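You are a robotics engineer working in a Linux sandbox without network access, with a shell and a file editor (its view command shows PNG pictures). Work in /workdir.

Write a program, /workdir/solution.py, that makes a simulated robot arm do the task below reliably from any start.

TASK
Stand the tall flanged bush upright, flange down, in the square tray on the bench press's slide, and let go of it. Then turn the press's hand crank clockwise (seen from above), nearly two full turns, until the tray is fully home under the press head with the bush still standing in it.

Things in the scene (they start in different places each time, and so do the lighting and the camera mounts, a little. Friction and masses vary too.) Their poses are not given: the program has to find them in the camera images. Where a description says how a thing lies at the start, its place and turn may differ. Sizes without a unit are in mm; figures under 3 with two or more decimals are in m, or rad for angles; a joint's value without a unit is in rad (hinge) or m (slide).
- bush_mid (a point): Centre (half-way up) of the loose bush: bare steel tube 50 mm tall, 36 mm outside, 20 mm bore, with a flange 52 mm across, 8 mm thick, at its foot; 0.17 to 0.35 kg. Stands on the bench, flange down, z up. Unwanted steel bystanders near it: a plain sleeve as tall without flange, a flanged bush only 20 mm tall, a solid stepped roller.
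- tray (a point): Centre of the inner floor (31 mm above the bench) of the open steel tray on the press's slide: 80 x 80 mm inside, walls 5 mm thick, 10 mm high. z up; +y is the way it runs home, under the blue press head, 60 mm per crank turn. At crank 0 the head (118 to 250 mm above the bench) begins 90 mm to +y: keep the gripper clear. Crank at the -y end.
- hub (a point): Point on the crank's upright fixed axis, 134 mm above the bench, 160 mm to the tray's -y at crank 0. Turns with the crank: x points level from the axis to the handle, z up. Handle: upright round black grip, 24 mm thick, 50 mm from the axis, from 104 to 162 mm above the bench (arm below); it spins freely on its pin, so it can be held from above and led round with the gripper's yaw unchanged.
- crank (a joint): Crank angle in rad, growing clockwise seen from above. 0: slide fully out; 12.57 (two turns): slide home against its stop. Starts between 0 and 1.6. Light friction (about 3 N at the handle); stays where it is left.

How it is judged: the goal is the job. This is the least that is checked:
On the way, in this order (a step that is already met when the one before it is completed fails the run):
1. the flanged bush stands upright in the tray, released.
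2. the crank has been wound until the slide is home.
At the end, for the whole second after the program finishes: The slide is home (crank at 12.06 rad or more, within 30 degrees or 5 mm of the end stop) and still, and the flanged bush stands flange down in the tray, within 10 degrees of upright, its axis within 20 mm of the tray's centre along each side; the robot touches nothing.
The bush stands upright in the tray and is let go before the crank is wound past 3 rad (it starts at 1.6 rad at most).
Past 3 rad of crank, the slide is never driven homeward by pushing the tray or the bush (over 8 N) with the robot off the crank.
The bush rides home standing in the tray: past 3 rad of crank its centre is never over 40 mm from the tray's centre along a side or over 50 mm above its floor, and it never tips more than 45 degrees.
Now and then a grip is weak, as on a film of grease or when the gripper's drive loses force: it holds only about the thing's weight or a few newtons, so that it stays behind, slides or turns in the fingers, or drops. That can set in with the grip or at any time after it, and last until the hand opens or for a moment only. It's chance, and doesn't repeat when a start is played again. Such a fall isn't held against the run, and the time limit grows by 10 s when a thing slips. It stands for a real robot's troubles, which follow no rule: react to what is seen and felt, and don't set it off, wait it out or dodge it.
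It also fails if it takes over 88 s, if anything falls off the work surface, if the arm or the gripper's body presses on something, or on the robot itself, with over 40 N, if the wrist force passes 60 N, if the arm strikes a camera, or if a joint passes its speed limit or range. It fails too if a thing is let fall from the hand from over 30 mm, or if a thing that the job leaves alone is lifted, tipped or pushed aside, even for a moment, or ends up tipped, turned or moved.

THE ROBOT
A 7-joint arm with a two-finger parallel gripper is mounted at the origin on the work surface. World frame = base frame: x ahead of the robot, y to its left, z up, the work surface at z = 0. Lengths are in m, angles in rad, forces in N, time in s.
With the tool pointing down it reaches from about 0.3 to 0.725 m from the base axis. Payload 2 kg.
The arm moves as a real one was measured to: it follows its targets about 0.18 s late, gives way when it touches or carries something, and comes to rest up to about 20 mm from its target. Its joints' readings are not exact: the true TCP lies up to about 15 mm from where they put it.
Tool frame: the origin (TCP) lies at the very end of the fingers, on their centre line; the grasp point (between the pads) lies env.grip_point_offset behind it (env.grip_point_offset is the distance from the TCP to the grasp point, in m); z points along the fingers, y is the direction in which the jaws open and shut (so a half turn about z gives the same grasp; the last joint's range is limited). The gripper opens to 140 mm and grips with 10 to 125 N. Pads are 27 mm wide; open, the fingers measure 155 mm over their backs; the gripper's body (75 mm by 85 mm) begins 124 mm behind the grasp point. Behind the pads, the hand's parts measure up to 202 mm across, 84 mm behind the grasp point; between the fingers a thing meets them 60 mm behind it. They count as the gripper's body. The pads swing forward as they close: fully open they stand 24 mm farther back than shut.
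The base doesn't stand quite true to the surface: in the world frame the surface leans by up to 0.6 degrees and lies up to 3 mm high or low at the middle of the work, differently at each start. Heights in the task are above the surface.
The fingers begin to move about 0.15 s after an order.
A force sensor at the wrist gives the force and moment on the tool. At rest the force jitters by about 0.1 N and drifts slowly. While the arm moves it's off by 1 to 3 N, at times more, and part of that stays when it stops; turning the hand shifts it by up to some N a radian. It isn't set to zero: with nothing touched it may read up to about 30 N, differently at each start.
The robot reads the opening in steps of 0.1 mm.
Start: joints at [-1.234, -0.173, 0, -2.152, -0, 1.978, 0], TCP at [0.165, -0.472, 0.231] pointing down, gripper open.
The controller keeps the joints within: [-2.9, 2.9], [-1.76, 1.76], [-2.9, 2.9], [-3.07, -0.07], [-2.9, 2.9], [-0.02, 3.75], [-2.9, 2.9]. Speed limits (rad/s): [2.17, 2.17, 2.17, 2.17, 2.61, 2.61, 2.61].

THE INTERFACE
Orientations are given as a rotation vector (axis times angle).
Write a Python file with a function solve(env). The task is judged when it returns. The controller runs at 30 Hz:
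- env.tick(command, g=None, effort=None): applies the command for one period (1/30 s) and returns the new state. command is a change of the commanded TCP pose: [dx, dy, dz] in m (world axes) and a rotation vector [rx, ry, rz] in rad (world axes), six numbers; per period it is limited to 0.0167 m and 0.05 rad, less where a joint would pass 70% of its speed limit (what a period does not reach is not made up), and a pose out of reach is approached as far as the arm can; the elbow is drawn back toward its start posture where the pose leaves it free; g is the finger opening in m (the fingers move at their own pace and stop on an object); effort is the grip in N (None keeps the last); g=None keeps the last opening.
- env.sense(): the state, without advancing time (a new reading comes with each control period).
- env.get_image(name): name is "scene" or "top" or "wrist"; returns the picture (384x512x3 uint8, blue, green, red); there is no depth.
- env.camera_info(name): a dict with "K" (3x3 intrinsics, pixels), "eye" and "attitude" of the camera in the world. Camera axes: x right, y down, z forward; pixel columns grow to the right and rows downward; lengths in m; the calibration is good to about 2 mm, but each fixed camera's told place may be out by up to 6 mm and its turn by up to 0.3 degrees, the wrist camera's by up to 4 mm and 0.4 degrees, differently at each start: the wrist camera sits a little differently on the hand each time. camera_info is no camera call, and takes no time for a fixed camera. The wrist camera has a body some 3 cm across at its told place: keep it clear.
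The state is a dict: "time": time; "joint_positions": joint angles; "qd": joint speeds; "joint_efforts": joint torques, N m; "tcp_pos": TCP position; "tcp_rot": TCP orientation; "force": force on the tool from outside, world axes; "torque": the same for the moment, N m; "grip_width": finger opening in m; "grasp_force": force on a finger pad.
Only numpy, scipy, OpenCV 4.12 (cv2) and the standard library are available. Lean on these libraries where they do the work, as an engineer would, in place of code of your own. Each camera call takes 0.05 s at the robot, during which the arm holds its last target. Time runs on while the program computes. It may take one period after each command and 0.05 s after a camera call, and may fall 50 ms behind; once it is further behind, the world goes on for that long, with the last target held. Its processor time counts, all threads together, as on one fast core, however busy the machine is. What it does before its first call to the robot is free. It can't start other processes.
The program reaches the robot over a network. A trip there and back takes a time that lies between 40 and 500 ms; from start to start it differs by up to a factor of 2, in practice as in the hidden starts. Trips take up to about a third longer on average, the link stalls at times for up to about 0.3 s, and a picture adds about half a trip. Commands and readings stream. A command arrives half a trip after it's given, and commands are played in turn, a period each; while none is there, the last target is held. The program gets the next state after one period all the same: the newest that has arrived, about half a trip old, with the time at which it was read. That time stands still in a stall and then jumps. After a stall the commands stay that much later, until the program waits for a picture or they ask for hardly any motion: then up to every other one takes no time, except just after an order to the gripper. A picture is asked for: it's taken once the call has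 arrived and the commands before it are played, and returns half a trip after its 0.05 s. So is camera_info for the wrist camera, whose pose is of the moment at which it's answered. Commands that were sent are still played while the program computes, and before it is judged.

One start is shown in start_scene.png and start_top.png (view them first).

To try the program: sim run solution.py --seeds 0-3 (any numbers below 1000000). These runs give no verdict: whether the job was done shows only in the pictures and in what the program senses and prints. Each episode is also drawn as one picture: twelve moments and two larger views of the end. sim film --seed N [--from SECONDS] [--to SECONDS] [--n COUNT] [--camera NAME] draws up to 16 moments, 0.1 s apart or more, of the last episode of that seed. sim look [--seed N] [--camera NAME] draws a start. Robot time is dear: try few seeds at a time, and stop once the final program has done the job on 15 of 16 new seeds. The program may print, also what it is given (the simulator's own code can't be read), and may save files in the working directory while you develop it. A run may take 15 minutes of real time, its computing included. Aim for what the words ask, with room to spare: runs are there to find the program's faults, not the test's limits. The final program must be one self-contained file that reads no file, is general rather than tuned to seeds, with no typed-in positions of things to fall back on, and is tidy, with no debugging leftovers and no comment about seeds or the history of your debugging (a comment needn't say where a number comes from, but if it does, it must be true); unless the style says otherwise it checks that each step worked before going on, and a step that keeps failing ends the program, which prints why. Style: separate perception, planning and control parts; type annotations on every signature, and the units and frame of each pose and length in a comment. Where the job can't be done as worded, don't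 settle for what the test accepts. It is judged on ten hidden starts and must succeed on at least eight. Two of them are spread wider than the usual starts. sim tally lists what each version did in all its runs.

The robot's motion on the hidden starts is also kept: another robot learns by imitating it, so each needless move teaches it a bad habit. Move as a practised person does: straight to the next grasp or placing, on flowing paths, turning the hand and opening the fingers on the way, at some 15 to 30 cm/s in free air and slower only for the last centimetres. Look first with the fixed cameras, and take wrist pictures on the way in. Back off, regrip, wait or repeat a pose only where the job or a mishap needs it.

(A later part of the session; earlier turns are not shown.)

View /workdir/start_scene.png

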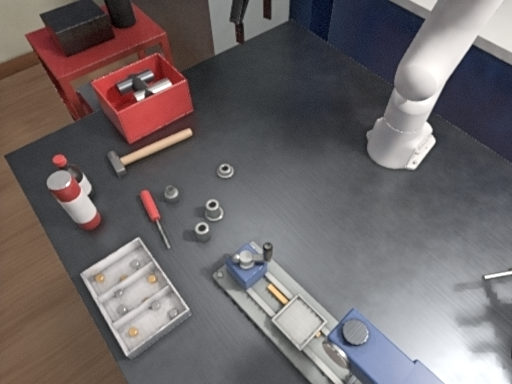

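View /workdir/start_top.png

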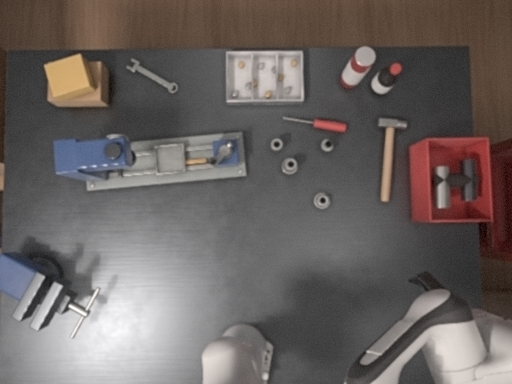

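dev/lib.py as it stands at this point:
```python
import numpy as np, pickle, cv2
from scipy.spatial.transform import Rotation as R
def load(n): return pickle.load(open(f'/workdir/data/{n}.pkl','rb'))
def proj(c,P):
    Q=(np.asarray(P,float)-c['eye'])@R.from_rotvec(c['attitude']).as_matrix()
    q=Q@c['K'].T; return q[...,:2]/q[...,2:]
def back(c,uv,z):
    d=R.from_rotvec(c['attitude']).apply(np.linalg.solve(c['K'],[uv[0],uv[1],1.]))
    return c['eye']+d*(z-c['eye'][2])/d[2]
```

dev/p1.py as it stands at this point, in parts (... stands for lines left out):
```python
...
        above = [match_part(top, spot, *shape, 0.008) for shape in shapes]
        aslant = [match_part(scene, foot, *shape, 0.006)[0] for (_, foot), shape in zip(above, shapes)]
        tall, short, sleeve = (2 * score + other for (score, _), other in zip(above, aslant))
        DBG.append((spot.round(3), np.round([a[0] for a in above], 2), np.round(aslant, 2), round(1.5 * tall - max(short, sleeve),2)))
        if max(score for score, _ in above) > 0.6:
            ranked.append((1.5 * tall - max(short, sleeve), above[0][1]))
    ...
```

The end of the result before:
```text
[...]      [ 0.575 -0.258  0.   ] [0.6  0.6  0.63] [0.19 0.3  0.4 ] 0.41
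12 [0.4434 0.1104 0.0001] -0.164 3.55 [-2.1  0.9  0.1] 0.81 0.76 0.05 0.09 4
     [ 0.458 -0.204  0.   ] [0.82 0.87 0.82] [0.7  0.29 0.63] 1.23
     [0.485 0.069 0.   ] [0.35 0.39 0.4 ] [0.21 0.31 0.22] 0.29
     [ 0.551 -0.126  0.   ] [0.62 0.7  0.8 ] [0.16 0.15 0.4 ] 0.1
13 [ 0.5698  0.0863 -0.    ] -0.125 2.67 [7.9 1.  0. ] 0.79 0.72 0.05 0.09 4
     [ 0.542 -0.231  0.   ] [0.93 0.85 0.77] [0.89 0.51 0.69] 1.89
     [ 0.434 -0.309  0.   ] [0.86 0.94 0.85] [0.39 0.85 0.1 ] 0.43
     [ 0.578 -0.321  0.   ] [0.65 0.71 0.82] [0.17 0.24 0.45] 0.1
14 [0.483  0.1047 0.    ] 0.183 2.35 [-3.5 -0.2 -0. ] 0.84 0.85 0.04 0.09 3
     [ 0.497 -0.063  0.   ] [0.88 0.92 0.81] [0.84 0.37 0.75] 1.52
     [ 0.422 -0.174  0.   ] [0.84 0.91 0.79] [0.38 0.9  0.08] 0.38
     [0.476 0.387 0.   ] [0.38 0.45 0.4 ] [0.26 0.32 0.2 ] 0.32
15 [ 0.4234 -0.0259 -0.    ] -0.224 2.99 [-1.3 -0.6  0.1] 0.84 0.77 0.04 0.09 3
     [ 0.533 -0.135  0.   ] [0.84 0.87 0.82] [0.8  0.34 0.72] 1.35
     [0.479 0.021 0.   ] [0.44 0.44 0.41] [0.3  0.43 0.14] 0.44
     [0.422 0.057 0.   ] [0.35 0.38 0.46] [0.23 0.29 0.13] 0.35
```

```bash
cd /workdir; python3 - <<'E'
s=open('dev/p1.py').read()
s=s.replace("DBG=[]\n","")
s='\n'.join(l for l in s.split('\n') if 'DBG.append' not in l)
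s+='''

def bush_outline(view: View, foot: Array) -> Array:
    """Outline (world) of the upright bush at foot (m, world), less what its tube hides."""
    flange = circle(FLANGE_HEIGHT * UP, FLANGE_RADIUS, 40)
    sight = view.eye - foot - flange[:, :3]
    rises = np.linspace(0, BUSH_HEIGHT - FLANGE_HEIGHT, 6)[:, None, None]
    passing = np.linalg.norm((flange[:, :3] + sight * rises / sight[:, 2:])[..., :2], axis=2).min(axis=0)
    return np.vstack([circle(BUSH_HEIGHT * UP, BORE_RADIUS, 24), circle(BUSH_HEIGHT * UP, TUBE_RADIUS, 36),
                      flange[passing > TUBE_RADIUS + 0.002]])


def fit_bush(view: View, guess: Array, span: float, depth: float = 0.008) -> Array | None:
    """Foot (m, world) of the upright tall bush in a wrist picture, within span (m) of a guess
    that is good to about depth (m) in height; None if it is not there."""
    outline = bush_outline(view, guess)
    foot, support = fit_outline(view, lambda p: placed(outline, p, np.eye(3)), guess,
                                np.array([0.005, 0.005, depth]), span)
    log("bush", foot, foot - guess, support)
    return foot if support > 0.6 else None


def clutter_distance(view: View) -> Array:
    """Per pixel, the distance in pixels to the nearest thing brighter or more coloured than the bench."""
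    small = cv2.resize(view.image, None, fx=0.25, fy=0.25, interpolation=cv2.INTER_AREA)
    bench = cv2.resize(cv2.medianBlur(small, 21), view.image.shape[1::-1])
    excess = view.colour - bench
    thing = (excess.mean(axis=2) > 25) | (np.abs(excess[..., 0] - excess[..., 2]) > 25)
    return cv2.distanceTransform((~thing).astype(np.uint8), cv2.DIST_L2, 3)


@dataclass
class Bench:
    """What the fixed cameras showed at the start, as the top camera puts it."""
    views: tuple[View, View]  # top, scene
    press: Press
    parts: list[Array]  # feet: m, world; the likeliest to be the bush first

    @cached_property
    def clutter(self) -> list[Array]:
        return [clutter_distance(view) for view in self.views]

    def room_from_clutter(self, points: Array) -> Array:
        """Least distance (m) that the two views prove between points (m, n, 3) and anything else."""
        return np.max([sample(distance, view.project(points)) * view.pixel_size(points[0, 0])
                       for view, distance in zip(self.views, self.clutter)], axis=0)


# ======================================================================================
# Planning
# ======================================================================================

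# A pose is [x, y, z, yaw, pitch]: the TCP (m, world), the bearing of the tool's x axis (rad),
# and the hand's lean from upright toward that bearing (rad). A leg is a pose and the speed (m/s)
# at which to go there.
Leg = tuple[Array, float]

PERIOD = 1 / 30  # s
FREE_SPEED, NEAR_SPEED, TOUCH_SPEED = 0.28, 0.14, 0.05  # m/s
TURN_SPEED, CRANK_SPEED = 1.2, 2.6  # rad/s
OPENING, GRIP_FORCE = 0.070, 60.0  # m, N
BUSH_LOOK, BUSH_GRASP = 0.100, 0.020  # TCP above the bush's foot, m
CARRY_HEIGHT = 0.080  # bush's foot above the bench, m
CARRY_RADIUS = 0.165  # of the way round the crank's axis, m
HANDLE_GRASP, OVER_HANDLE = 0.124, 0.190  # TCP above the bench, m
WRIST_SWING = 2.5  # greatest yaw from the arm's own bearing, rad


def pose_at(point: Array, yaw: float, pitch: float = 0.0) -> Array:
    return np.r_[point, yaw, pitch]


def raised(pose: Array, rise: float) -> Array:
    """The pose higher by rise (m)."""
    return pose + [0, 0, rise, 0, 0]


def attitude(pose: Array) -> Rotation:
    """The tool's orientation (world) at a pose."""
    return Rotation.from_euler("ZYX", [pose[3], pose[4], np.pi])


def press_yaw(press: Press) -> float:
    """Yaw (rad) for work at the press: jaws across the slide, wrist camera away from the head."""
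    return float(wrap(press.heading + np.pi / 2))


def trajectory(start: Array, legs: list[Leg], blend: float = 0.45) -> Array:
    """One pose per period along the legs; corners, start and stop are rounded over blend (s)."""
    poses = np.array([start, *(pose for pose, _ in legs)])
    steps = np.diff(poses, axis=0)
    durations = np.maximum(np.linalg.norm(steps[:, :3], axis=1) / [speed for _, speed in legs],
                           np.linalg.norm(steps[:, 3:], axis=1) / TURN_SPEED)
    knots = np.r_[0, np.cumsum(durations + 1e-6)]
    window = signal.windows.hann(round(blend / PERIOD) + 2)[1:-1]
    times = PERIOD * np.arange(2 - len(window), np.ceil(knots[-1] / PERIOD) + len(window))
    return np.column_stack([np.convolve(np.interp(times, knots, column), window / window.sum(), "valid")
                            for column in poses.T])


def grasp_yaw(bench: Bench, foot: Array, bystanders: list[Array]) -> float:
    """Yaw (rad) at which the open hand has most room round a bush at foot (m, world); among
    roomy ones, the one that is most on the way to the press."""
    yaws = bearing_of(foot) + np.arange(-WRIST_SWING, WRIST_SWING, 0.05)
    # The open hand's flanks: m along the tool's x and y, and above the foot.
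    flanks = np.array([(x, side * y, z) for x in (-0.014, 0, 0.014) for side in (-1, 1)
                       for y, z in ((0.044, 0.02), (0.046, 0.045), (0.052, 0.08), (0.085, 0.12), (0.09, 0.16))])
    points = foot + np.array([flanks @ turn(yaw * UP).T for yaw in yaws])
    press = bench.press
    posts = [(part, FLANGE_RADIUS, BUSH_HEIGHT) for part in bystanders]  # axis, radius, top
    posts += [(press.origin, 0.05, 0.11), (press.handle(0), HANDLE_RADIUS, HANDLE_TOP)]
    known = np.min([np.maximum(np.linalg.norm((points - axis)[..., :2], axis=2) - radius, points[..., 2] - top)
                    for axis, radius, top in posts], axis=(0, 2))
    unknown = bench.room_from_clutter(points).min(axis=1)
    merit = known.clip(max=0.03) + 0.7 * unknown.clip(max=0.015) - 0.003 * np.abs(yaws - 0.4 * press_yaw(press))
    return float(yaws[merit.argmax()])


def carry_legs(start: Array, press: Press, goal: Array) -> list[Leg]:
    """From the grasp at start, up to the goal's height and round the crank to the goal pose."""
    first, last = start[:3] - press.origin, goal[:3] - press.origin
    radii = np.linalg.norm([first[:2], last[:2]], axis=1)
    anticlockwise = (bearing_of(last) - bearing_of(first)) % (2 * np.pi)
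    ways = []
    for sweep in (anticlockwise, anticlockwise - 2 * np.pi):
        # Straight to the circle round the crank, or out to it, then along it.
        lead = np.arccos(CARRY_RADIUS / radii[0]) if radii[0] > CARRY_RADIUS else 0.4
        swept = np.linspace(min(lead, abs(sweep)), abs(sweep), 12)[:-1] * np.sign(sweep)
        arc = press.origin + CARRY_RADIUS * level(bearing_of(first) + swept)
        points = np.vstack([start[:3], arc, goal[:3]])
        points[:, 2] = goal[2]
        lengths = np.r_[0, np.cumsum(np.linalg.norm(np.diff(points, axis=0), axis=1))]
        beyond_reach = np.abs(np.linalg.norm(points[1:-1, :2], axis=1) - 0.51).max() - 0.17
        ways.append((lengths[-1] + 20 * max(beyond_reach, 0), points, lengths))
    _, points, lengths = min(ways, key=lambda way: way[0])
    yaws = np.interp(lengths, [0, 0.85 * lengths[-1] + 1e-6], [start[3], goal[3]])
    return [(pose_at(point, yaw), FREE_SPEED if i else NEAR_SPEED)
            for i, (point, yaw) in enumerate(zip(points, yaws))]


# ======================================================================================
# Control
# ======================================================================================

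class Arm:
    """Streams poses to the robot and reads its senses."""

    def __init__(self, env: Any) -> None:
        self.env = env
        self.state = env.sense()
        tool = Rotation.from_rotvec(self.state["tcp_rot"])
        self.pose = pose_at(self.position, bearing_of(tool.as_matrix()[:, 0]))  # where it is sent
        self.opening = float(self.state["grip_width"])  # as ordered, m
        self.force_zero = self.state["force"]
        camera = env.camera_info("wrist")
        self.lens = camera["K"]
        self.mount_eye = tool.inv().apply(camera["eye"] - self.position)  # m, tool frame
        self.mount_axes = tool.inv() * Rotation.from_rotvec(camera["attitude"])

    @property
    def position(self) -> Array:
        """The TCP as last read: m, world."""
        return np.asarray(self.state["tcp_pos"])

    @property
    def force(self) -> Array:
        """Force on the tool (N, world) since it was last zeroed."""
        return self.state["force"] - self.force_zero

    def holds(self, radius: float) -> bool:
        """Whether the fingers stand apart by the width of a round thing of this radius (m)."""
        return abs(self.state["grip_width"] - 2 * radius) < 0.005

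    def step(self, pose: Array) -> None:
        """Send the arm on to a pose for one period."""
        rotation = (attitude(pose) * attitude(self.pose).inv()).as_rotvec()
        self.state = self.env.tick(np.r_[pose[:3] - self.pose[:3], rotation], self.opening, GRIP_FORCE)
        self.pose = pose

    def move(self, legs: list[Leg], stop: Callable[[], bool] | None = None, blend: float = 0.45) -> bool:
        """Follow the legs; False if stop() or a knock cut the move short."""
        for pose in trajectory(self.pose, legs, blend):
            stride = pose - self.pose
            self.step(pose)
            if np.linalg.norm(self.force) > 25 or (stop is not None and stop()):
                for share in (0.5, 0.2):
                    self.step(self.pose + share * stride)
                return False
        return True

    def wait(self, seconds: float, until: Callable[[], bool] | None = None) -> bool:
        """Hold the pose; True as soon as until() is met."""
        for _ in range(round(seconds / PERIOD)):
            if until is not None and until():
                return True
            self.step(self.pose)
        return False

    def still(self) -> bool:
        return bool(np.abs(self.state["qd"]).max() < 0.03)

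    def settle(self, goal: Array, tolerance: float) -> bool:
        """Make up what the arm's friction leaves short of a goal (m, world)."""
        def arrived() -> bool:
            return bool(np.linalg.norm((goal - self.position) * [1, 1, 0.7]) < tolerance)

        for _ in range(4):
            self.wait(0.25, arrived)
            self.wait(1.0, lambda: arrived() or self.still())
            log("settle", goal - self.position, self.force)
            if arrived():
                return True
            if np.linalg.norm(self.force) > 10:
                return False
            self.move([(self.pose + np.r_[goal - self.position, 0, 0], TOUCH_SPEED)], blend=0.2)
        return False

    def grip(self, radius: float) -> bool:
        """Close the fingers; True once they press on a round thing of this radius (m)."""
        self.opening = 0.0
        self.wait(2.0, lambda: self.state["grasp_force"] > GRIP_FORCE / 2 or self.state["grip_width"] < radius)
        log("grip", self.state["grip_width"], self.state["grasp_force"], self.force)
        return self.holds(radius) and self.state["grasp_force"] > GRIP_FORCE / 2

    def release(self) -> None:
        """Open the fingers and wait until they have begun to part."""
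        width = min(self.state["grip_width"] + 0.003, OPENING - 0.003)
        self.opening = OPENING
        if not self.wait(2.5, lambda: self.state["grip_width"] > width):
            raise StepFailed("the fingers do not open")

    def fixed_view(self, name: str) -> View:
        image, camera = self.env.get_image(name), self.env.camera_info(name)
        return View(image, camera["K"], camera["eye"], turn(camera["attitude"]))

    def look(self, holding: bool = False) -> View:
        """A wrist picture. The arm is at rest for it, so its pose and force are zeroed too."""
        self.wait(0.23)
        image = self.env.get_image("wrist")
        self.state = self.env.sense()
        log("look", self.position - self.pose[:3], np.abs(self.state["qd"]).max())
        self.pose = np.r_[self.position, self.pose[3:]]
        self.force_zero = self.state["force"]
        tool = Rotation.from_rotvec(self.state["tcp_rot"])
        return View(image, self.lens, self.position + tool.apply(self.mount_eye),
                    (tool * self.mount_axes).as_matrix(), self.hand_mask(image, holding))

    def hand_mask(self, image: Array, holding: bool) -> Array:
        """Pixels of a wrist picture that the fingers, and a bush in them, may cover."""
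        view = View(image, self.lens, self.mount_eye, self.mount_axes.as_matrix())  # tool frame
        inner = self.state["grip_width"] / 2 - 0.003
        blocks = [(-0.017, side * inner, side * 0.2) for side in (-1, 1)]  # from x on, y to y
        blocks += [(-0.032, -0.031, 0.031)] if holding else []
        mask = np.zeros(image.shape[:2], np.uint8)
        for x, y0, y1 in blocks:
            corners = np.array([(x, y0, 0), (x, y1, 0), (0.2, y1, 0), (0.2, y0, 0)])
            cv2.fillConvexPoly(mask, view.project(corners).astype(np.int32), 1)
        return mask


def wind(arm: Arm, press: Press) -> float:
    """Lead the gripped handle clockwise to the end stop; returns the crank angle reached (rad)."""
    centre = arm.pose[:3] - CRANK_RADIUS * level(press.heading + HANDLE_BEARING - press.crank)
    hub = arm.position - CRANK_RADIUS * level(press.heading + HANDLE_BEARING - press.crank)
    sent = reached = press.crank
    rate = 0.0
    while arm.holds(HANDLE_RADIUS) and sent < CRANK_HOME + 0.5:
        rate = min(rate + 6 * PERIOD, CRANK_SPEED, max(0.4, np.sqrt(6 * max(CRANK_HOME - sent, 0))))
        sent += rate * PERIOD
        arm.step(np.r_[centre + CRANK_RADIUS * level(press.heading + HANDLE_BEARING - sent), arm.pose[3:]])
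        bearing = bearing_of(arm.position - hub)
        reached += wrap(press.heading + HANDLE_BEARING - bearing - reached)
        log("wind", sent, reached, np.linalg.norm((arm.position - hub)[:2]), arm.force @ level(bearing),
            arm.force @ level(bearing + np.pi / 2), arm.force[2], arm.state["grip_width"], arm.state["grasp_force"])
        if np.linalg.norm(arm.force) > 25:
            break
    return reached


# ======================================================================================
# The job
# ======================================================================================

def solve(env: Any) -> None:
    arm = Arm(env)
    top, scene = arm.fixed_view("top"), arm.fixed_view("scene")
    press, scene = find_press(top, scene)
    bench = Bench((top, scene), press, find_parts(top, scene))
    seen = bench.parts[0]
    yaw = grasp_yaw(bench, seen, bench.parts[1:])
    log("plan", seen, yaw, press)
    hover = pose_at(seen + BUSH_LOOK * UP, yaw)
    via = arm.pose + 0.75 * (hover - arm.pose)
    via[2] = 0.18
    arm.opening = OPENING
    arm.move([(via, FREE_SPEED), (hover, FREE_SPEED)])
    foot = fit_bush(arm.look(), seen, 0.026)
    grasp = pose_at(foot + BUSH_GRASP * UP, yaw)
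    arm.move([(raised(grasp, 0.045), NEAR_SPEED), (grasp, NEAR_SPEED)])
    arm.settle(grasp[:3], 0.005)
    arm.grip(TUBE_RADIUS)
    press = replace(press, origin=press.origin + foot - seen)
    hang = foot - arm.position
    goal = pose_at(press.tray + (CARRY_HEIGHT - TRAY_FLOOR + BUSH_GRASP) * UP, press_yaw(press))
    if not arm.move(carry_legs(arm.pose, press, goal), lambda: not arm.holds(TUBE_RADIUS)):
        log("lost")
        arm.wait(1)
        return
    view = arm.look(True)
    new, support = fit_press(view, press, 0.02)
    log("tray", new, new.tray - press.tray, support)
    press = new
    hang = turn((arm.pose[3] - yaw) * UP) @ hang
    held = fit_bush(replace(view, hidden=None), arm.position + hang, 0.008)
    if held is not None:
        hang = held - arm.position
    down = pose_at(press.tray - hang, arm.pose[3])
    arm.move([(raised(down, 0.02), NEAR_SPEED), (raised(down, -0.008), TOUCH_SPEED)])
    arm.wait(1, arm.still)
    log("placed", arm.position - down[:3], arm.force)
    arm.release()
    over = pose_at(press.world([-0.012, 0.065, OVER_HANDLE + 0.01]), arm.pose[3])
    arm.move([(raised(arm.pose, 0.07), FREE_SPEED), (over, FREE_SPEED)])
    view = arm.look()
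    new, support = fit_press(view, press, 0.012)
    log("crank", new, new.origin - press.origin, support, read_crank([(view, new)], -2, 4))
    press = new
    foot = fit_bush(view, press.tray, 0.016, 0.002)
    grasp = pose_at(press.handle(HANDLE_GRASP), arm.pose[3])
    arm.move([(raised(grasp, OVER_HANDLE - HANDLE_GRASP), FREE_SPEED), (grasp, NEAR_SPEED)])
    arm.settle(grasp[:3], 0.005)
    arm.grip(HANDLE_RADIUS)
    reached = wind(arm, press)
    arm.wait(0.6)
    log("end", arm.force, arm.position - arm.pose[:3])
    arm.release()
    arm.move([(raised(arm.pose, OVER_HANDLE - HANDLE_GRASP), FREE_SPEED)])
    view = arm.look()
    new, support = fit_press(view, replace(press, crank=CRANK_HOME), 0.012)
    log("final", new, new.origin - press.origin, support, read_crank([(view, new)], 9, 15))
'''
open('dev/v1.py','w').write(s)
E
cat > dev/wrap_tail.py <<'E'

# ---------------- dev logging wrapper
import pickle as _pk, os as _os, time as _tm
_REC={'ticks':[],'pics':[],'log':[]}; _ENV=[None]
def log(tag,*a):
    t=_ENV[0].last['time'] if _ENV[0] else 0
    _REC['log'].append((t,tag,[x if not hasattr(x,'__dataclass_fields__') else dict(x.__dict__) for x in a]))
    if tag not in('wind','trace'):
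        with np.printoptions(precision=4,suppress=True,linewidth=200):
            print(f'{t:.2f}',tag,*[round(float(x),4) if isinstance(x,(float,np.floating)) else (f'P({x.origin} h{x.heading:.3f} c{x.crank:.2f} {x.lean})' if isinstance(x,Press) else x) for x in a])
class _Env:
    def __init__(s,e): s.e=e; s.grip_point_offset=e.grip_point_offset; s.last=e.sense()
    def sense(s): s.last=s.e.sense(); return s.last
    def tick(s,c,g=None,effort=None):
        if '_fault' in globals(): g,effort=_fault(s,c,g,effort)
        s.last=s.e.tick(c,g,effort); _REC['ticks'].append((np.array(c),g,s.last)); return s.last
    def get_image(s,n):
        im=s.e.get_image(n); s.last=s.e.sense(); _REC['pics'].append((n,im,s.e.camera_info(n) if n!='wrist' else None,s.last,len(_REC['ticks']))); return im
    def camera_info(s,n):
        c=s.e.camera_info(n); _REC.setdefault('info_'+n,(c,s.last)); return c
_solve=solve
def solve(env):
    _ENV[0]=_Env(env)
    try: _solve(_ENV[0])
    finally:
        i=0
        while _os.path.exists(f'/workdir/data/r{i}.pkl'): i+=1
        _pk.dump(_REC,open(f'/workdir/data/r{i}.pkl','wb')); print('rec',i)
E
cat dev/v1.py dev/wrap_tail.py > dev/run.py; sim run dev/run.py --seeds 0-1
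```

```text
seed 0: ran (26.2 s, 0.18 s of it while the program computed)
  peaks (forces smoothed over 0.04 s; joint_speed as a share of its limit): {'wrist_N': 16.06, 'joint_speed': 0.48}
  printed:
    0.48 plan [ 0.555 -0.033  0.   ] 0.8406 P([0.5564 0.0971 0.    ] h-0.244 c0.38 [0.0016 0.0008])
    3.76 look [-0.0056  0.0031 -0.0034] 0.102
    3.76 bush [ 0.5628 -0.0404  0.0031] [ 0.0078 -0.0074  0.0031] 0.7529
    4.89 settle [ 0.0024  0.0003 -0.0035] [ 0.0905 -0.0758 -0.6124]
    5.36 grip 0.0325 61.2133 [ 0.3437  0.7959 -0.6063]
    8.81 look [ 0.0051 -0.0028 -0.007 ] 0.0918
    8.81 tray P([0.5631 0.0965 0.0094] h-0.235 c0.31 [-0.0013 -0.031 ]) [-0.0036  0.0066  0.007 ] 0.9067
    8.81 bush [0.6081 0.246  0.0752] [0.0017 0.0001 0.0014] 0.5233
    10.95 placed [-0.0019 -0.0041 -0.003 ] [-0.1158 -0.0924  0.5629]
    12.91 look [ 0.0103 -0.003   0.0109] 0.0426
    12.91 crank P([0.5608 0.0929 0.0092] h-0.236 c0.40 [ 0.0018 -0.0171]) [-0.0024 -0.0036 -0.0003] 0.8174 0.4
    12.91 bush [0.5993 0.253  0.0301] [ 0.0008  0.0008 -0.011 ] 0.6667
    14.46 settle [0.0124 0.0013 0.0011] [0.3003 0.1543 0.0133]
    15.25 settle [ 0.0051 -0.0006 -0.0003] [0.0627 0.4553 0.4663]
    15.54 settle [ 0.0046 -0.0006  0.0004] [-0.2614  0.1222  0.2643]
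    16.05 grip 0.0203 59.2739 [-4.9077 -1.969   0.6226]
    23.12 end [ -2.6986 -10.4121   2.2893] [-0.0106 -0.0278 -0.0011]
    24.84 look [-0.0041  0.0007 -0.003 ] 0.0049
    24.84 final P([0.5619 0.0936 0.0121] h-0.237 c12.51 [ 0.0065 -0.024 ]) [0.0011 0.0007 0.0029] 0.7737 12.52
    rec 1
seed 1: ran (25.7 s, 0.19 s of it while the program computed)
  peaks (forces smoothed over 0.04 s; joint_speed as a share of its limit): {'wrist_N': 21.91, 'joint_speed': 0.46}
  printed:
    0.53 plan [ 0.437 -0.199  0.   ] 0.7227 P([0.6102 0.1161 0.    ] h0.223 c0.22 [0.0012 0.0019])
    3.33 look [-0.004   0.0056 -0.004 ] 0.0548
    3.33 bush [ 0.4534 -0.2208 -0.0016] [ 0.0164 -0.0218 -0.0016] 0.6522
    4.57 settle [ 0.0027 -0.0004 -0.0055] [ 0.9062 -0.0831 -0.5798]
    5.03 grip 0.0335 59.2836 [ 2.9424 -2.0247 -0.4277]
    8.45 look [ 0.0032 -0.005  -0.0064] 0.0838
    8.45 tray P([0.6299 0.107  0.0053] h0.228 c0.14 [ 0.0029 -0.0166]) [0.002  0.0117 0.0065] 0.8493
    8.45 bush [0.5967 0.2491 0.0675] [ 0.0039  0.002  -0.0018] 0.5
    10.61 placed [-0.0065 -0.0068 -0.0044] [-0.0117  0.1724  0.2323]
    12.61 look [ 0.0073 -0.0043  0.008 ] 0.006
    12.61 crank P([0.6297 0.1047 0.0064] h0.232 c0.24 [-0.0029 -0.0118]) [-0.0002 -0.0023  0.0011] 0.7801 0.24
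    12.61 bush [0.5902 0.259  0.0273] [-0.0018 -0.0039 -0.0092] 0.7126
    14.13 settle [ 0.0089  0.0017 -0.0011] [ 0.1562 -0.1048 -0.4662]
    14.77 settle [ 0.007  -0.0001 -0.001 ] [ 0.2818 -0.0467 -0.2471]
    15.18 settle [ 0.0048 -0.0009 -0.0005] [-0.3471 -0.4748 -0.6403]
    15.71 grip 0.0201 60.6354 [-5.1621 -0.886   3.6779]
    22.83 end [-0.8877 -7.6929  1.6309] [-0.0034 -0.0184  0.0017]
    24.35 look [-0.0013  0.001   0.0011] 0.0033
    24.35 final P([0.6282 0.1029 0.0051] h0.228 c12.51 [-0.0022 -0.0093]) [-0.0014 -0.0018 -0.0013] 0.7554 12.52
    rec 0
seed 0 drawn, picture: /workdir/pics/film_19_0.png
seed 1 drawn, picture: /workdir/pics/film_19_1.png
2 run
```

View /workdir/pics/film_19_0.png

```bash
cd /workdir; cat > dev/show.py <<'E'
import sys; sys.path.insert(0,'dev')
from lib import *
ims=[]
for n in sys.argv[1:]:
    ims+=[p[1] for p in load('r'+n)['pics'] if p[0]=='wrist']
while len(ims)%4: ims.append(ims[0]*0)
cv2.imwrite('/tmp/a.png',np.vstack([np.hstack(ims[i:i+4]) for i in range(0,len(ims),4)]))
E
python3 dev/show.py 1 0; python3 - <<'E'
import sys; sys.path.insert(0,'dev')
from lib import *
np.set_printoptions(suppress=True,precision=3,linewidth=200)
for n in (1,0):
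    r=load(f'r{n}'); W=np.array([[t,*a] for t,tag,a in r['log'] if tag=='wind']); print(W[::6])
r=load('r1'); p=r['ticks'][0][2]['tcp_pos'].copy()
for i,(c,g,s) in enumerate(r['ticks']):
    p+=c[:3]
    if i%3==0 and (2.8<s['time']<16.2): print(i,round(s['time'],2),(p*1e3).round(1),((s['tcp_pos']-p)*1e3).round(1),s['force'].round(1),round(s['grip_width'],4),round(s['grasp_force'],1))
E
```

View /tmp/a.png

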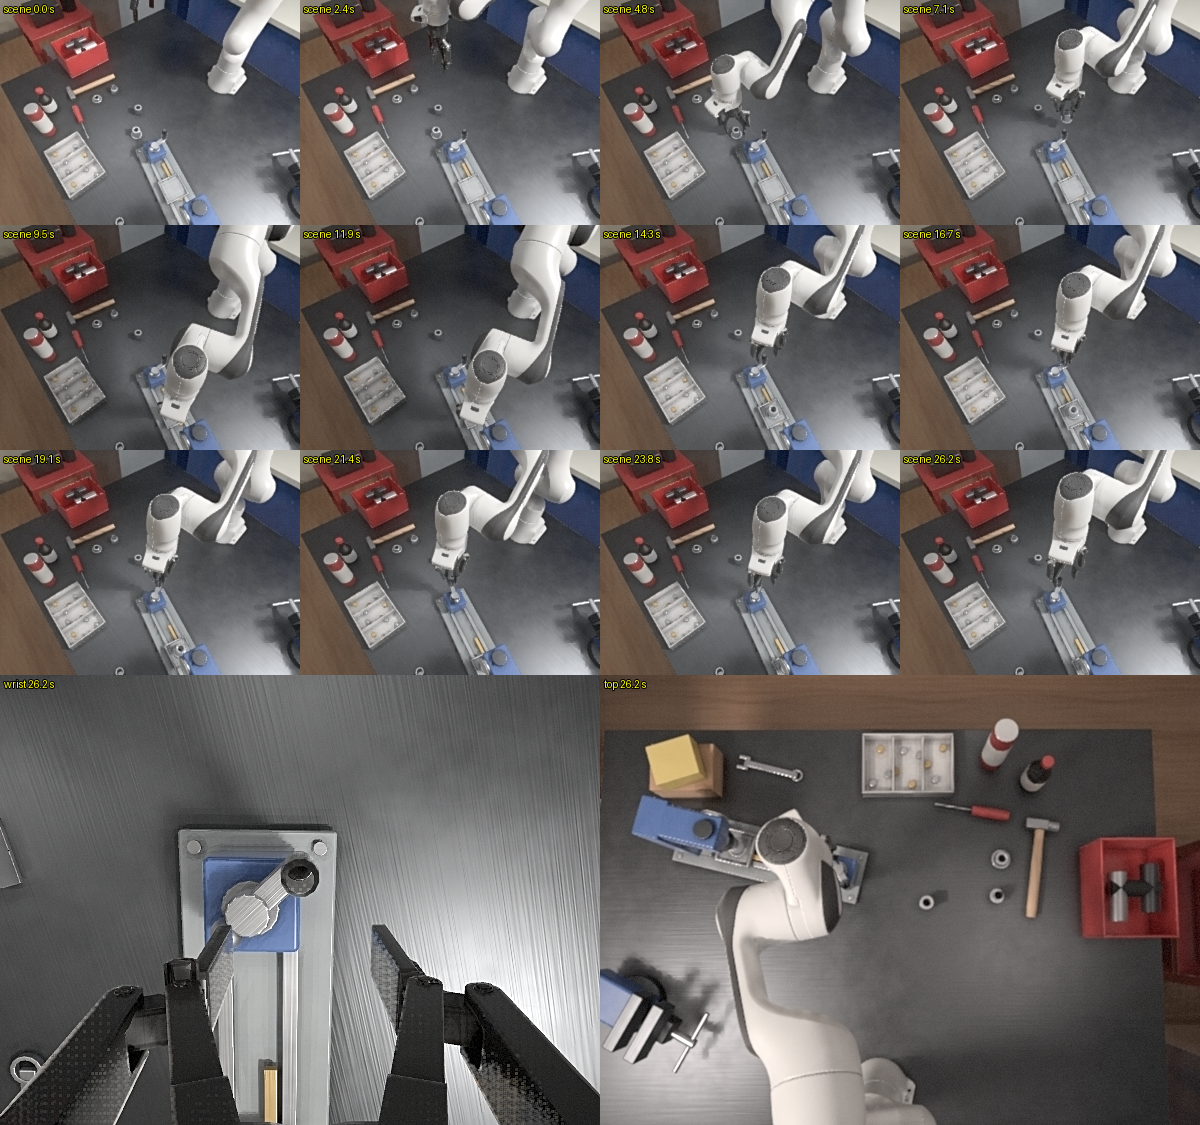

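```text
[[16.083  0.41   0.402  0.05   2.256  0.446  2.504  0.02  60.435]
 [16.275  0.59   0.402  0.05   3.535  0.264  2.77   0.02  60.263]
 [16.492  1.01   0.417  0.05   2.257  2.645  1.751  0.02  60.158]
 [16.692  1.53   0.58   0.05   4.278  2.979  1.501  0.02  60.14 ]
 [16.892  2.05   0.968  0.049  2.695  3.751  1.878  0.02  60.024]
 [17.083  2.57   1.474  0.049  2.639  4.247  2.979  0.02  59.939]
 [17.275  3.09   2.018  0.049  0.12   3.693  2.526  0.02  59.987]
 [17.492  3.61   2.61   0.049  0.516  4.178  1.785  0.02  60.008]
 [17.675  4.13   3.095  0.049 -1.668  5.824  3.249  0.02  60.034]
 [17.883  4.65   3.606  0.05  -2.885  4.579  2.053  0.02  59.941]
 [18.083  5.17   3.994  0.05  -1.454  4.773  1.341  0.02  60.082]
 [18.267  5.69   4.318  0.051  0.511  3.68   0.992  0.02  60.055]
 [18.492  6.21   4.723  0.051  6.441  4.425  0.03   0.02  59.543]
 [18.683  6.73   5.166  0.051  7.236  3.981 -0.043  0.02  59.5  ]
 [18.883  7.25   5.623  0.051 10.913  4.139  3.258  0.02  59.98 ]
 [19.083  7.77   6.141  0.05  15.099  4.282  3.795  0.02  60.66 ]
 [19.275  8.29   6.81   0.05   5.794  4.524 -3.416  0.02  60.175]
 [19.483  8.81   7.537  0.049  4.433  5.054  0.929  0.02  60.228]
 [19.683  9.33   8.176  0.049  2.073  4.501  0.786  0.02  59.996]
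 [19.883  9.85   8.734  0.049 -1.069  5.051  2.042  0.02  60.08 ]
 [20.067 10.37   9.227  0.049 -0.596  3.921  2.107  0.02  60.063]
 [20.283 10.89   9.775  0.049 -0.742  3.537  2.303  0.02  59.875]
 [20.483 11.41  10.186  0.051 -5.589  3.306  5.313  0.02  60.474]
 [20.675 11.885 10.536  0.051 -0.204  4.509  0.974  0.02  60.215]
 [20.892 12.238 10.905  0.051  6.133  4.308 -0.103  0.02  59.607]
 [21.075 12.466 11.291  0.051  8.055  5.16  -0.064  0.02  59.498]
 [21.283 12.575 11.708  0.052  5.448  3.387  0.887  0.02  59.668]
 [21.492 12.655 12.003  0.051  6.972  2.427  1.406  0.02  60.007]
 [21.692 12.735 12.17   0.051  6.833  2.293  2.818  0.02  60.239]
 [21.883 12.815 12.27   0.051  7.284  2.756  3.748  0.02  60.389]
 [22.083 12.895 12.361  0.051  7.987  2.978  4.528  0.02  60.518]
 [22.15  12.975 12.392  0.051  8.188  2.489  3.926  0.02  60.56 ]
 [22.483 13.055 12.5    0.051  6.382  5.284  2.596  0.02  60.423]]
[[15.742  0.251  0.24   0.05   2.398 -2.27   0.467  0.02  61.275]
 [15.917  0.431  0.238  0.05   3.603 -1.577  1.43   0.02  61.166]
 [16.133  0.851  0.243  0.05   5.294  0.248  1.791  0.02  61.232]
 [16.342  1.371  0.258  0.049 10.378  4.091  4.324  0.02  61.484]
 [16.542  1.891  0.439  0.05  15.93   6.573  6.182  0.02  62.51 ]
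 [16.733  2.411  0.958  0.052 12.128  5.575  2.463  0.02  63.431]
 [16.925  2.931  1.662  0.054  4.526  4.436  0.433  0.02  61.667]
 [17.133  3.451  2.359  0.054  2.182  4.456  0.794  0.02  60.51 ]
 [17.333  3.971  2.907  0.052 -1.877  3.953  0.132  0.02  60.477]
 [17.517  4.491  3.391  0.05  -2.004  3.892  2.298  0.02  60.543]
 [17.733  5.011  3.911  0.048 -4.908  4.6    3.189  0.02  60.758]
 [17.917  5.531  4.236  0.047 -6.893  3.994  4.762  0.02  61.247]
 [18.133  6.051  4.606  0.046 -3.125  3.892  2.348  0.02  60.799]
 [18.333  6.571  4.944  0.045  4.336  4.813  0.4    0.02  59.999]
 [18.542  7.091  5.399  0.046  8.061  3.447  1.395  0.02  59.871]
 [18.725  7.611  5.856  0.047 12.186  5.573  1.424  0.02  60.04 ]
 [18.933  8.131  6.297  0.048 17.731  6.729  4.889  0.02  61.125]
 [19.142  8.651  6.843  0.05  20.245  8.849  6.128  0.02  64.553]
 [19.342  9.171  7.627  0.053  8.782  6.432 -4.717  0.02  63.748]
 [19.525  9.691  8.412  0.054  3.166  5.443  0.097  0.02  61.323]
 [19.733 10.211  9.111  0.052 -1.008  4.08   1.602  0.02  60.49 ]
 [19.933 10.731  9.656  0.05  -3.34   3.879  2.185  0.02  60.543]
 [20.117 11.251 10.105  0.048 -5.415  4.545  2.976  0.02  60.769]
 [20.333 11.752 10.518  0.047 -7.376  3.127  4.773  0.02  61.24 ]
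 [20.542 12.143 10.876  0.046 -2.977  3.892  3.095  0.02  60.825]
 [20.742 12.41  11.199  0.045  2.086  2.861  0.505  0.02  60.067]
 [20.933 12.55  11.529  0.046  5.334  3.354 -0.011  0.02  59.884]
 [21.133 12.63  11.829  0.046  4.429  3.351 -0.172  0.02  59.906]
 [21.342 12.71  12.032  0.047  3.918  3.412  0.466  0.02  59.998]
 [21.542 12.79  12.141  0.047  4.349  3.222  0.671  0.02  60.09 ]
 [21.733 12.87  12.223  0.048  5.483  3.652  1.756  0.02  60.194]
 [21.933 12.95  12.307  0.048  5.253  3.687  0.824  0.02  60.287]
 [22.133 13.03  12.391  0.048  5.676  3.887  0.922  0.02  60.426]]
66 2.9 [528.5 -62.8 121.8] [-58.4 -51.   43.7] [  6.8  12.7 -22.9] 0.07 0.0
69 2.98 [542.7 -46.9 110.1] [-59.5 -52.1  45.1] [  6.2  12.  -23.2] 0.07 0.0
72 3.09 [551.6 -36.9 102.8] [-51.8 -43.2  37.6] [  6.5  15.9 -23.4] 0.07 0.0
75 3.2 [554.7 -33.4 100.3] [-38.6 -28.   25.3] [  5.7  12.6 -24.5] 0.07 0.0
78 3.29 [555. -33. 100.] [-26.5 -13.7  14. ] [  7.1  13.7 -25. ] 0.07 0.0
81 3.4 [555. -33. 100.] [-15.7  -0.5   3.1] [  6.1  13.4 -24.2] 0.07 0.0
84 3.5 [555. -33. 100.] [-10.3   5.8  -2.7] [  7.1  14.5 -25.5] 0.07 0.0
87 3.83 [555.1 -33.1  99.9] [-5.2  2.4 -2.9] [  6.2  12.9 -24.1] 0.07 0.0
90 3.92 [555.9 -33.7  98. ] [-5.9  3.1 -0.9] [  6.   13.2 -24.4] 0.07 0.0
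93 4.03 [558.8 -36.   92. ] [-8.7  5.5  5. ] [  5.8  13.4 -24.1] 0.07 0.0
96 4.13 [563.1 -39.4  81.7] [-13.2   8.6  15.1] [  6.2  12.7 -24.2] 0.07 0.0
99 4.22 [566.7 -42.2  69.1] [-16.7  10.5  27.1] [  6.   13.  -23.6] 0.07 0.0
102 4.33 [568.2 -43.4  55.6] [-16.5   9.7  37.1] [  5.4  13.5 -23.4] 0.07 0.0
105 4.42 [568.4 -43.5  42.4] [-14.3   7.1  43.4] [  5.   13.7 -23.3] 0.07 0.0
108 4.52 [568.4 -43.5  32.4] [-11.5   4.1  41.9] [  6.4  13.1 -24.2] 0.07 0.0
111 4.62 [568.4 -43.5  27.6] [-9.3  2.1 31.1] [  7.1  12.3 -24.1] 0.07 0.0
114 4.72 [568.4 -43.5  26.6] [-8.1  1.8 17.5] [  6.5  13.  -24.4] 0.07 0.0
117 4.83 [568.4 -43.5  26.5] [-7.8  2.4  5.5] [  6.5  13.1 -25.8] 0.07 0.0
120 4.93 [568.4 -43.5  26.5] [-8.2  3.  -2.1] [  6.7  13.9 -24.8] 0.07 0.0
123 5.03 [568.4 -43.5  26.5] [-8.4  3.  -3.9] [  6.   13.1 -24.9] 0.07 0.0
126 5.12 [568.4 -43.5  26.5] [-7.4  2.8 -3.4] [  5.3  13.1 -24.6] 0.07 0.0
129 5.22 [568.4 -43.5  26.5] [-6.2  2.4 -2.7] [  6.4  12.8 -24.2] 0.056 0.0
132 5.31 [568.4 -43.5  26.5] [-5.7  2.2 -2.5] [  6.7  11.6 -24.1] 0.0352 3.5
135 5.42 [568.4 -43.5  26.7] [-3.4  1.4 -1. ] [  5.5  13.2 -26.7] 0.0325 61.2
138 5.53 [568.4 -43.5  28.9] [-4.   1.  -4.3] [  6.6  12.6 -25.2] 0.0325 61.3
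141 5.63 [568.4 -43.5  35.9] [ -3.9   0.9 -11.3] [  5.2  13.6 -22.6] 0.0325 61.7
144 5.72 [568.4 -43.5  47.7] [ -3.8   0.8 -23.1] [  5.7  13.4 -23.3] 0.0325 61.6
147 5.83 [568.4 -43.5  61.5] [ -3.5   0.5 -36.8] [  6.1  13.2 -27. ] 0.0325 61.3
150 5.92 [568.4 -43.5  75.5] [ -2.1  -0.2 -49.6] [  6.3  13.2 -26.7] 0.0325 61.3
153 6.02 [567.6 -43.8  89.1] [  1.3  -0.8 -58.2] [  6.1  13.5 -27.5] 0.0325 61.3
156 6.12 [561.4 -45.9  99.8] [  9.4   0.5 -57.1] [  6.   13.6 -27.4] 0.0325 61.3
159 6.22 [545.4 -51.  105.4] [ 26.5   5.  -47.7] [  5.5  11.8 -26.5] 0.0325 61.3
162 6.33 [521.7 -56.  106.8] [ 50.    9.6 -33.3] [  5.8  12.7 -24.7] 0.0325 61.3
165 6.43 [496.5 -54.3 106.8] [ 71.7   5.9 -18.9] [  6.6  13.7 -26.1] 0.0325 61.3
168 6.53 [473.1 -43.1 106.8] [ 85.5  -9.7 -11.2] [  6.9  12.1 -25.2] 0.0325 61.3
171 6.63 [452.5 -25.2 106.8] [ 85.7 -32.1  -9.4] [  7.   11.9 -26.4] 0.0325 61.3
174 6.72 [435.2  -3.8 106.8] [ 80.6 -53.5  -9.9] [  7.9  10.2 -25.3] 0.0325 61.3
177 6.83 [421.9  20.3 106.8] [ 64.3 -69.  -10.2] [  7.3  10.3 -26.7] 0.0325 61.2
180 6.92 [412.8  46.4 106.8] [ 49.3 -77.5  -9.4] [  3.9  12.  -25. ] 0.0325 61.2
183 7.03 [408.3  73.5 106.8] [ 34.  -80.   -7.9] [  5.8  11.6 -26.1] 0.0325 61.2
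186 7.13 [408.4 101.1 106.8] [ 16.6 -78.   -6.3] [  4.5  13.5 -24.7] 0.0325 61.2
189 7.23 [413.2 128.2 106.8] [  0.2 -78.3  -5. ] [  5.1  14.9 -27.1] 0.0325 61.2
192 7.32 [422.5 154.2 106.8] [-15.2 -82.3  -4.1] [  6.1  13.8 -26.4] 0.0325 61.2
195 7.42 [436.  178.1 106.8] [-31.9 -78.8  -3.4] [  4.6  14.1 -26. ] 0.0325 61.2
198 7.53 [453.5 199.5 106.8] [-49.5 -76.2  -2.7] [  5.4  13.8 -27.1] 0.0325 61.2
201 7.62 [474.3 217.5 106.8] [-65.6 -69.6  -0.5] [  4.2  13.1 -28. ] 0.0325 61.2
204 7.73 [497.9 231.8 106.8] [-76.5 -58.3   2.4] [  4.3  14.7 -26.1] 0.0325 61.3
207 7.83 [523.5 241.9 106.8] [-83.8 -47.5   4.3] [  5.7  14.3 -26.3] 0.0325 61.3
210 7.91 [550.4 247.4 106.8] [-93.8 -38.7   4.7] [  5.   15.7 -24.5] 0.0325 61.3
213 8.03 [576.9 248.4 106.8] [-91.6 -20.5   3.7] [  5.7  13.9 -28.1] 0.0325 61.3
216 8.12 [597.2 246.9 106.8] [-86.6  -7.6   2.3] [  4.7  13.8 -25.8] 0.0325 61.3
219 8.22 [607.1 245.7 106.8] [-69.8  -0.1   0.9] [  5.7  14.5 -25.5] 0.0325 61.3
222 8.33 [609.3 245.3 106.8] [-43.3   1.7  -0.9] [  7.4  11.2 -25.4] 0.0325 61.3
225 8.43 [609.3 245.3 106.8] [-22.9   0.5  -3.3] [  7.6  12.3 -25.6] 0.0325 61.3
228 8.52 [609.3 245.3 106.8] [-9.2 -1.1 -6.4] [  7.4  13.4 -26.7] 0.0325 61.3
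231 8.84 [609.3 245.4 106.8] [ -0.6   0.8 -10.2] [  6.1  12.9 -26.9] 0.0325 61.3
234 8.94 [608.9 246.  105.9] [-0.3  1.5 -8.7] [  6.   12.7 -26.7] 0.0325 61.3
237 9.05 [607.2 248.4 102.3] [ 1.5 -0.6 -4.9] [  6.   12.5 -26.6] 0.0325 61.3
240 9.13 [604.8 251.8  96.2] [ 4.  -4.6  1.1] [  6.4  12.4 -26.4] 0.0325 61.2
243 9.23 [603.3 254.   89.8] [ 5.6 -7.3  7.2] [  6.4  12.4 -26.6] 0.0325 61.2
246 9.35 [603.  254.5  84.5] [ 4.8 -6.3 11. ] [  7.   12.4 -26.2] 0.0325 61.2
249 9.45 [603.  254.5  79.5] [ 2.3 -3.8 12.3] [  6.5  12.9 -25.6] 0.0325 61.2
252 9.55 [603.  254.5  74.5] [-0.8 -2.1 11.8] [  6.7  13.  -27. ] 0.0325 61.2
255 9.64 [603.  254.5  70.2] [-3.  -1.9 10.9] [  7.3  12.  -26.5] 0.0325 61.2
258 9.74 [603.  254.5  67.4] [-3.5 -2.4  9.1] [  6.3  12.7 -26.6] 0.0325 61.2
261 9.84 [603.  254.5  66.5] [-2.8 -3.2  6.1] [  6.5  12.9 -26. ] 0.0325 61.2
264 9.95 [603.  254.5  66.4] [-2.3 -4.1  1.8] [  6.2  12.9 -26.7] 0.0325 61.2
267 10.03 [603.  254.5  66.4] [-2.3 -4.4 -1.2] [  6.5  13.5 -27.5] 0.0325 61.2
270 10.14 [603.  254.5  66.4] [-2.4 -4.4 -3.9] [  6.6  13.3 -27.2] 0.0325 61.2
273 10.22 [603.  254.5  66.4] [-2.5 -4.2 -4.7] [  6.2  13.1 -26.6] 0.0325 61.2
276 10.34 [603.  254.5  66.4] [-2.5 -4.  -4.8] [  6.5  12.7 -26.7] 0.0325 61.2
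279 10.44 [603.  254.5  66.4] [-2.5 -3.9 -4.9] [  6.4  13.  -26.3] 0.0325 61.2
282 10.54 [603.  254.5  66.4] [-2.5 -3.8 -5. ] [  6.7  12.8 -26.4] 0.0325 61.2
285 10.65 [603.  254.5  66.4] [-2.5 -3.9 -5.1] [  6.6  12.7 -26.3] 0.0325 61.2
288 10.75 [603.  254.5  66.4] [-2.4 -3.9 -5.2] [  6.3  12.7 -26.3] 0.0325 61.2
291 10.84 [603.  254.5  66.4] [-2.4 -3.9 -5.3] [  6.5  12.7 -26.6] 0.0325 61.2
294 10.95 [603.  254.5  66.4] [-2.4 -3.8 -5.4] [  6.6  12.8 -26.5] 0.0325 61.2
297 11.05 [603.  254.5  66.4] [-2.5 -3.8 -5.4] [  6.6  12.9 -26.4] 0.0325 61.2
300 11.15 [603.  254.5  66.4] [-2.5 -3.8 -5.5] [  6.4  12.8 -26.7] 0.0325 61.2
303 11.24 [603.  254.5  66.4] [-2.5 -3.8 -5.6] [  6.5  12.9 -26.7] 0.0325 61.2
306 11.34 [603.  254.5  66.4] [-2.  -3.6 -5.5] [  6.3  12.8 -24.1] 0.0507 0.0
309 11.45 [603.  254.5  68.7] [-1.4 -3.3 -7.7] [  6.3  12.7 -24.4] 0.0698 0.0
312 11.54 [603.  254.5  79.2] [ -1.3  -3.3 -18.2] [  6.3  12.7 -24.4] 0.07 0.0
315 11.65 [602.8 254.   99.8] [ -1.1  -2.8 -38.8] [  6.3  12.9 -24.1] 0.07 0.0
318 11.74 [600.9 250.  124.7] [  0.9   1.3 -63.3] [  6.5  12.1 -24.8] 0.07 0.0
321 11.83 [595.9 238.9 147. ] [  7.7  13.  -82.1] [  5.5  12.1 -25.8] 0.07 0.0
324 11.95 [588.  221.6 166. ] [ 19.6  31.5 -87.4] [  8.5  12.2 -26.6] 0.07 0.0
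327 12.05 [579.  202.1 183.9] [ 29.4  49.1 -84. ] [  6.9  14.  -26.6] 0.07 0.0
330 12.13 [570.6 183.6 200.6] [ 37.   62.5 -79.5] [  7.5  13.5 -25.2] 0.07 0.0
333 12.24 [564.3 170.  213. ] [ 40.3  63.5 -63.5] [  7.1  14.8 -24.1] 0.07 0.0
336 12.34 [561.5 163.7 218.7] [ 38.5  52.5 -46.1] [  7.   14.6 -23.2] 0.07 0.0
339 12.43 [560.9 162.5 219.8] [ 32.8  34.9 -29.4] [  5.6  13.3 -22.8] 0.07 0.0
342 12.55 [560.9 162.5 219.8] [ 24.1  13.1 -11.4] [  5.9  13.  -22.4] 0.07 0.0
345 12.63 [560.9 162.5 219.8] [18.8  3.  -2.7] [  5.4  12.  -22.5] 0.07 0.0
348 12.95 [560.9 162.5 219.8] [ 9.1 -2.9 -0.3] [  6.2  12.3 -24. ] 0.07 0.0
351 13.05 [559.4 160.8 219.2] [ 9.6 -1.4 -1. ] [  6.5  12.5 -24.2] 0.07 0.0
354 13.16 [552.7 153.1 216.9] [16.1  6.1  1.1] [  6.6  12.6 -24. ] 0.07 0.0
357 13.24 [539.3 137.8 212.1] [29.4 21.4  5.8] [  6.7  12.8 -23.9] 0.07 0.0
360 13.36 [522.5 118.6 205.8] [43.9 39.5 10.2] [  7.7  13.5 -24. ] 0.07 0.0
363 13.44 [508.5 102.7 197.7] [52.2 50.9 15. ] [  6.7  15.3 -23.1] 0.07 0.0
366 13.56 [501.   94.2 186.8] [46.6 44.1 19.7] [  6.6  14.3 -24.5] 0.07 0.0
369 13.63 [499.1  92.  173.7] [38.5 32.2 28.5] [  5.8  13.5 -25.2] 0.07 0.0
372 13.75 [499.   91.9 159.7] [22.7 10.9 34.8] [  5.7  12.2 -23.4] 0.07 0.0
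375 13.86 [499.   91.9 146.6] [11.2 -0.9 38.7] [  4.8  11.5 -23.6] 0.07 0.0
378 13.96 [499.   91.9 137. ] [ 4.8 -3.6 36.8] [  3.8  12.2 -22.4] 0.07 0.0
381 14.05 [499.   91.9 132.7] [ 1.8 -3.7 29.1] [  5.7  13.5 -24.1] 0.07 0.0
384 14.16 [499.   91.9 131.8] [-0.7 -3.9 16.5] [  6.   13.8 -24.4] 0.07 0.0
387 14.24 [499.   91.9 131.8] [-1.9 -4.1  8.1] [  5.9  12.6 -25.1] 0.07 0.0
390 14.35 [499.   91.9 131.8] [-2.7 -4.2  1.3] [  6.4  12.7 -24.9] 0.07 0.0
393 14.46 [499.   91.9 131.8] [-2.6 -4.  -0.7] [  6.6  12.6 -24.5] 0.07 0.0
396 14.55 [500.3  92.  131.9] [-3.7 -3.9 -0.8] [  6.4  12.6 -24.2] 0.07 0.0
399 14.65 [504.8  92.5 132.4] [-8.2 -4.2 -1.2] [  6.3  12.5 -24. ] 0.07 0.0
402 14.76 [509.5  93.  132.8] [-12.8  -4.5  -1.6] [  6.4  12.6 -24.2] 0.07 0.0
405 14.85 [511.4  93.2 133. ] [-14.3  -4.5  -1.7] [  6.2  12.6 -24.3] 0.07 0.0
408 14.96 [511.4  93.2 133. ] [-13.2  -4.3  -1.3] [  5.9  12.5 -24. ] 0.07 0.0
411 15.05 [511.4  93.2 133. ] [-11.1  -4.   -0.5] [  6.   12.3 -23.7] 0.07 0.0
414 15.16 [511.4  93.2 133. ] [-8.7 -3.6 -0.1] [  5.9  13.  -24.2] 0.07 0.0
417 15.25 [511.4  93.2 133. ] [-7.7 -3.4 -0.4] [  6.4  12.9 -24. ] 0.07 0.0
420 15.34 [512.7  93.1 132.9] [-8.7 -3.3 -0.7] [  6.1  12.6 -24.3] 0.07 0.0
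423 15.46 [516.   92.7 132.7] [-11.9  -2.9  -0.8] [  6.4  12.7 -24. ] 0.07 0.0
426 15.54 [516.5  92.7 132.7] [-12.3  -2.9  -0.8] [  6.   12.5 -24.2] 0.07 0.0
429 15.64 [516.5  92.7 132.7] [-11.3  -3.   -0.5] [  6.6  12.3 -24.2] 0.07 0.0
432 15.74 [516.5  92.7 132.7] [-9.3 -3.2 -0.2] [  7.2  12.8 -23.8] 0.07 0.0
435 15.85 [516.5  92.7 132.7] [-7.6 -3.5 -0.4] [  6.5  12.9 -24.3] 0.066 0.0
438 15.95 [516.5  92.7 132.7] [-7.  -3.6 -0.8] [  6.4  13.1 -24.4] 0.0414 0.0
441 16.05 [516.5  92.7 132.7] [-7.3 -3.2 -0.5] [  1.4  10.4 -23.9] 0.0203 59.3
444 16.16 [516.4  94.7 132.7] [-7.3 -5.3 -0.6] [  2.7  12.  -22.4] 0.0203 60.2
```

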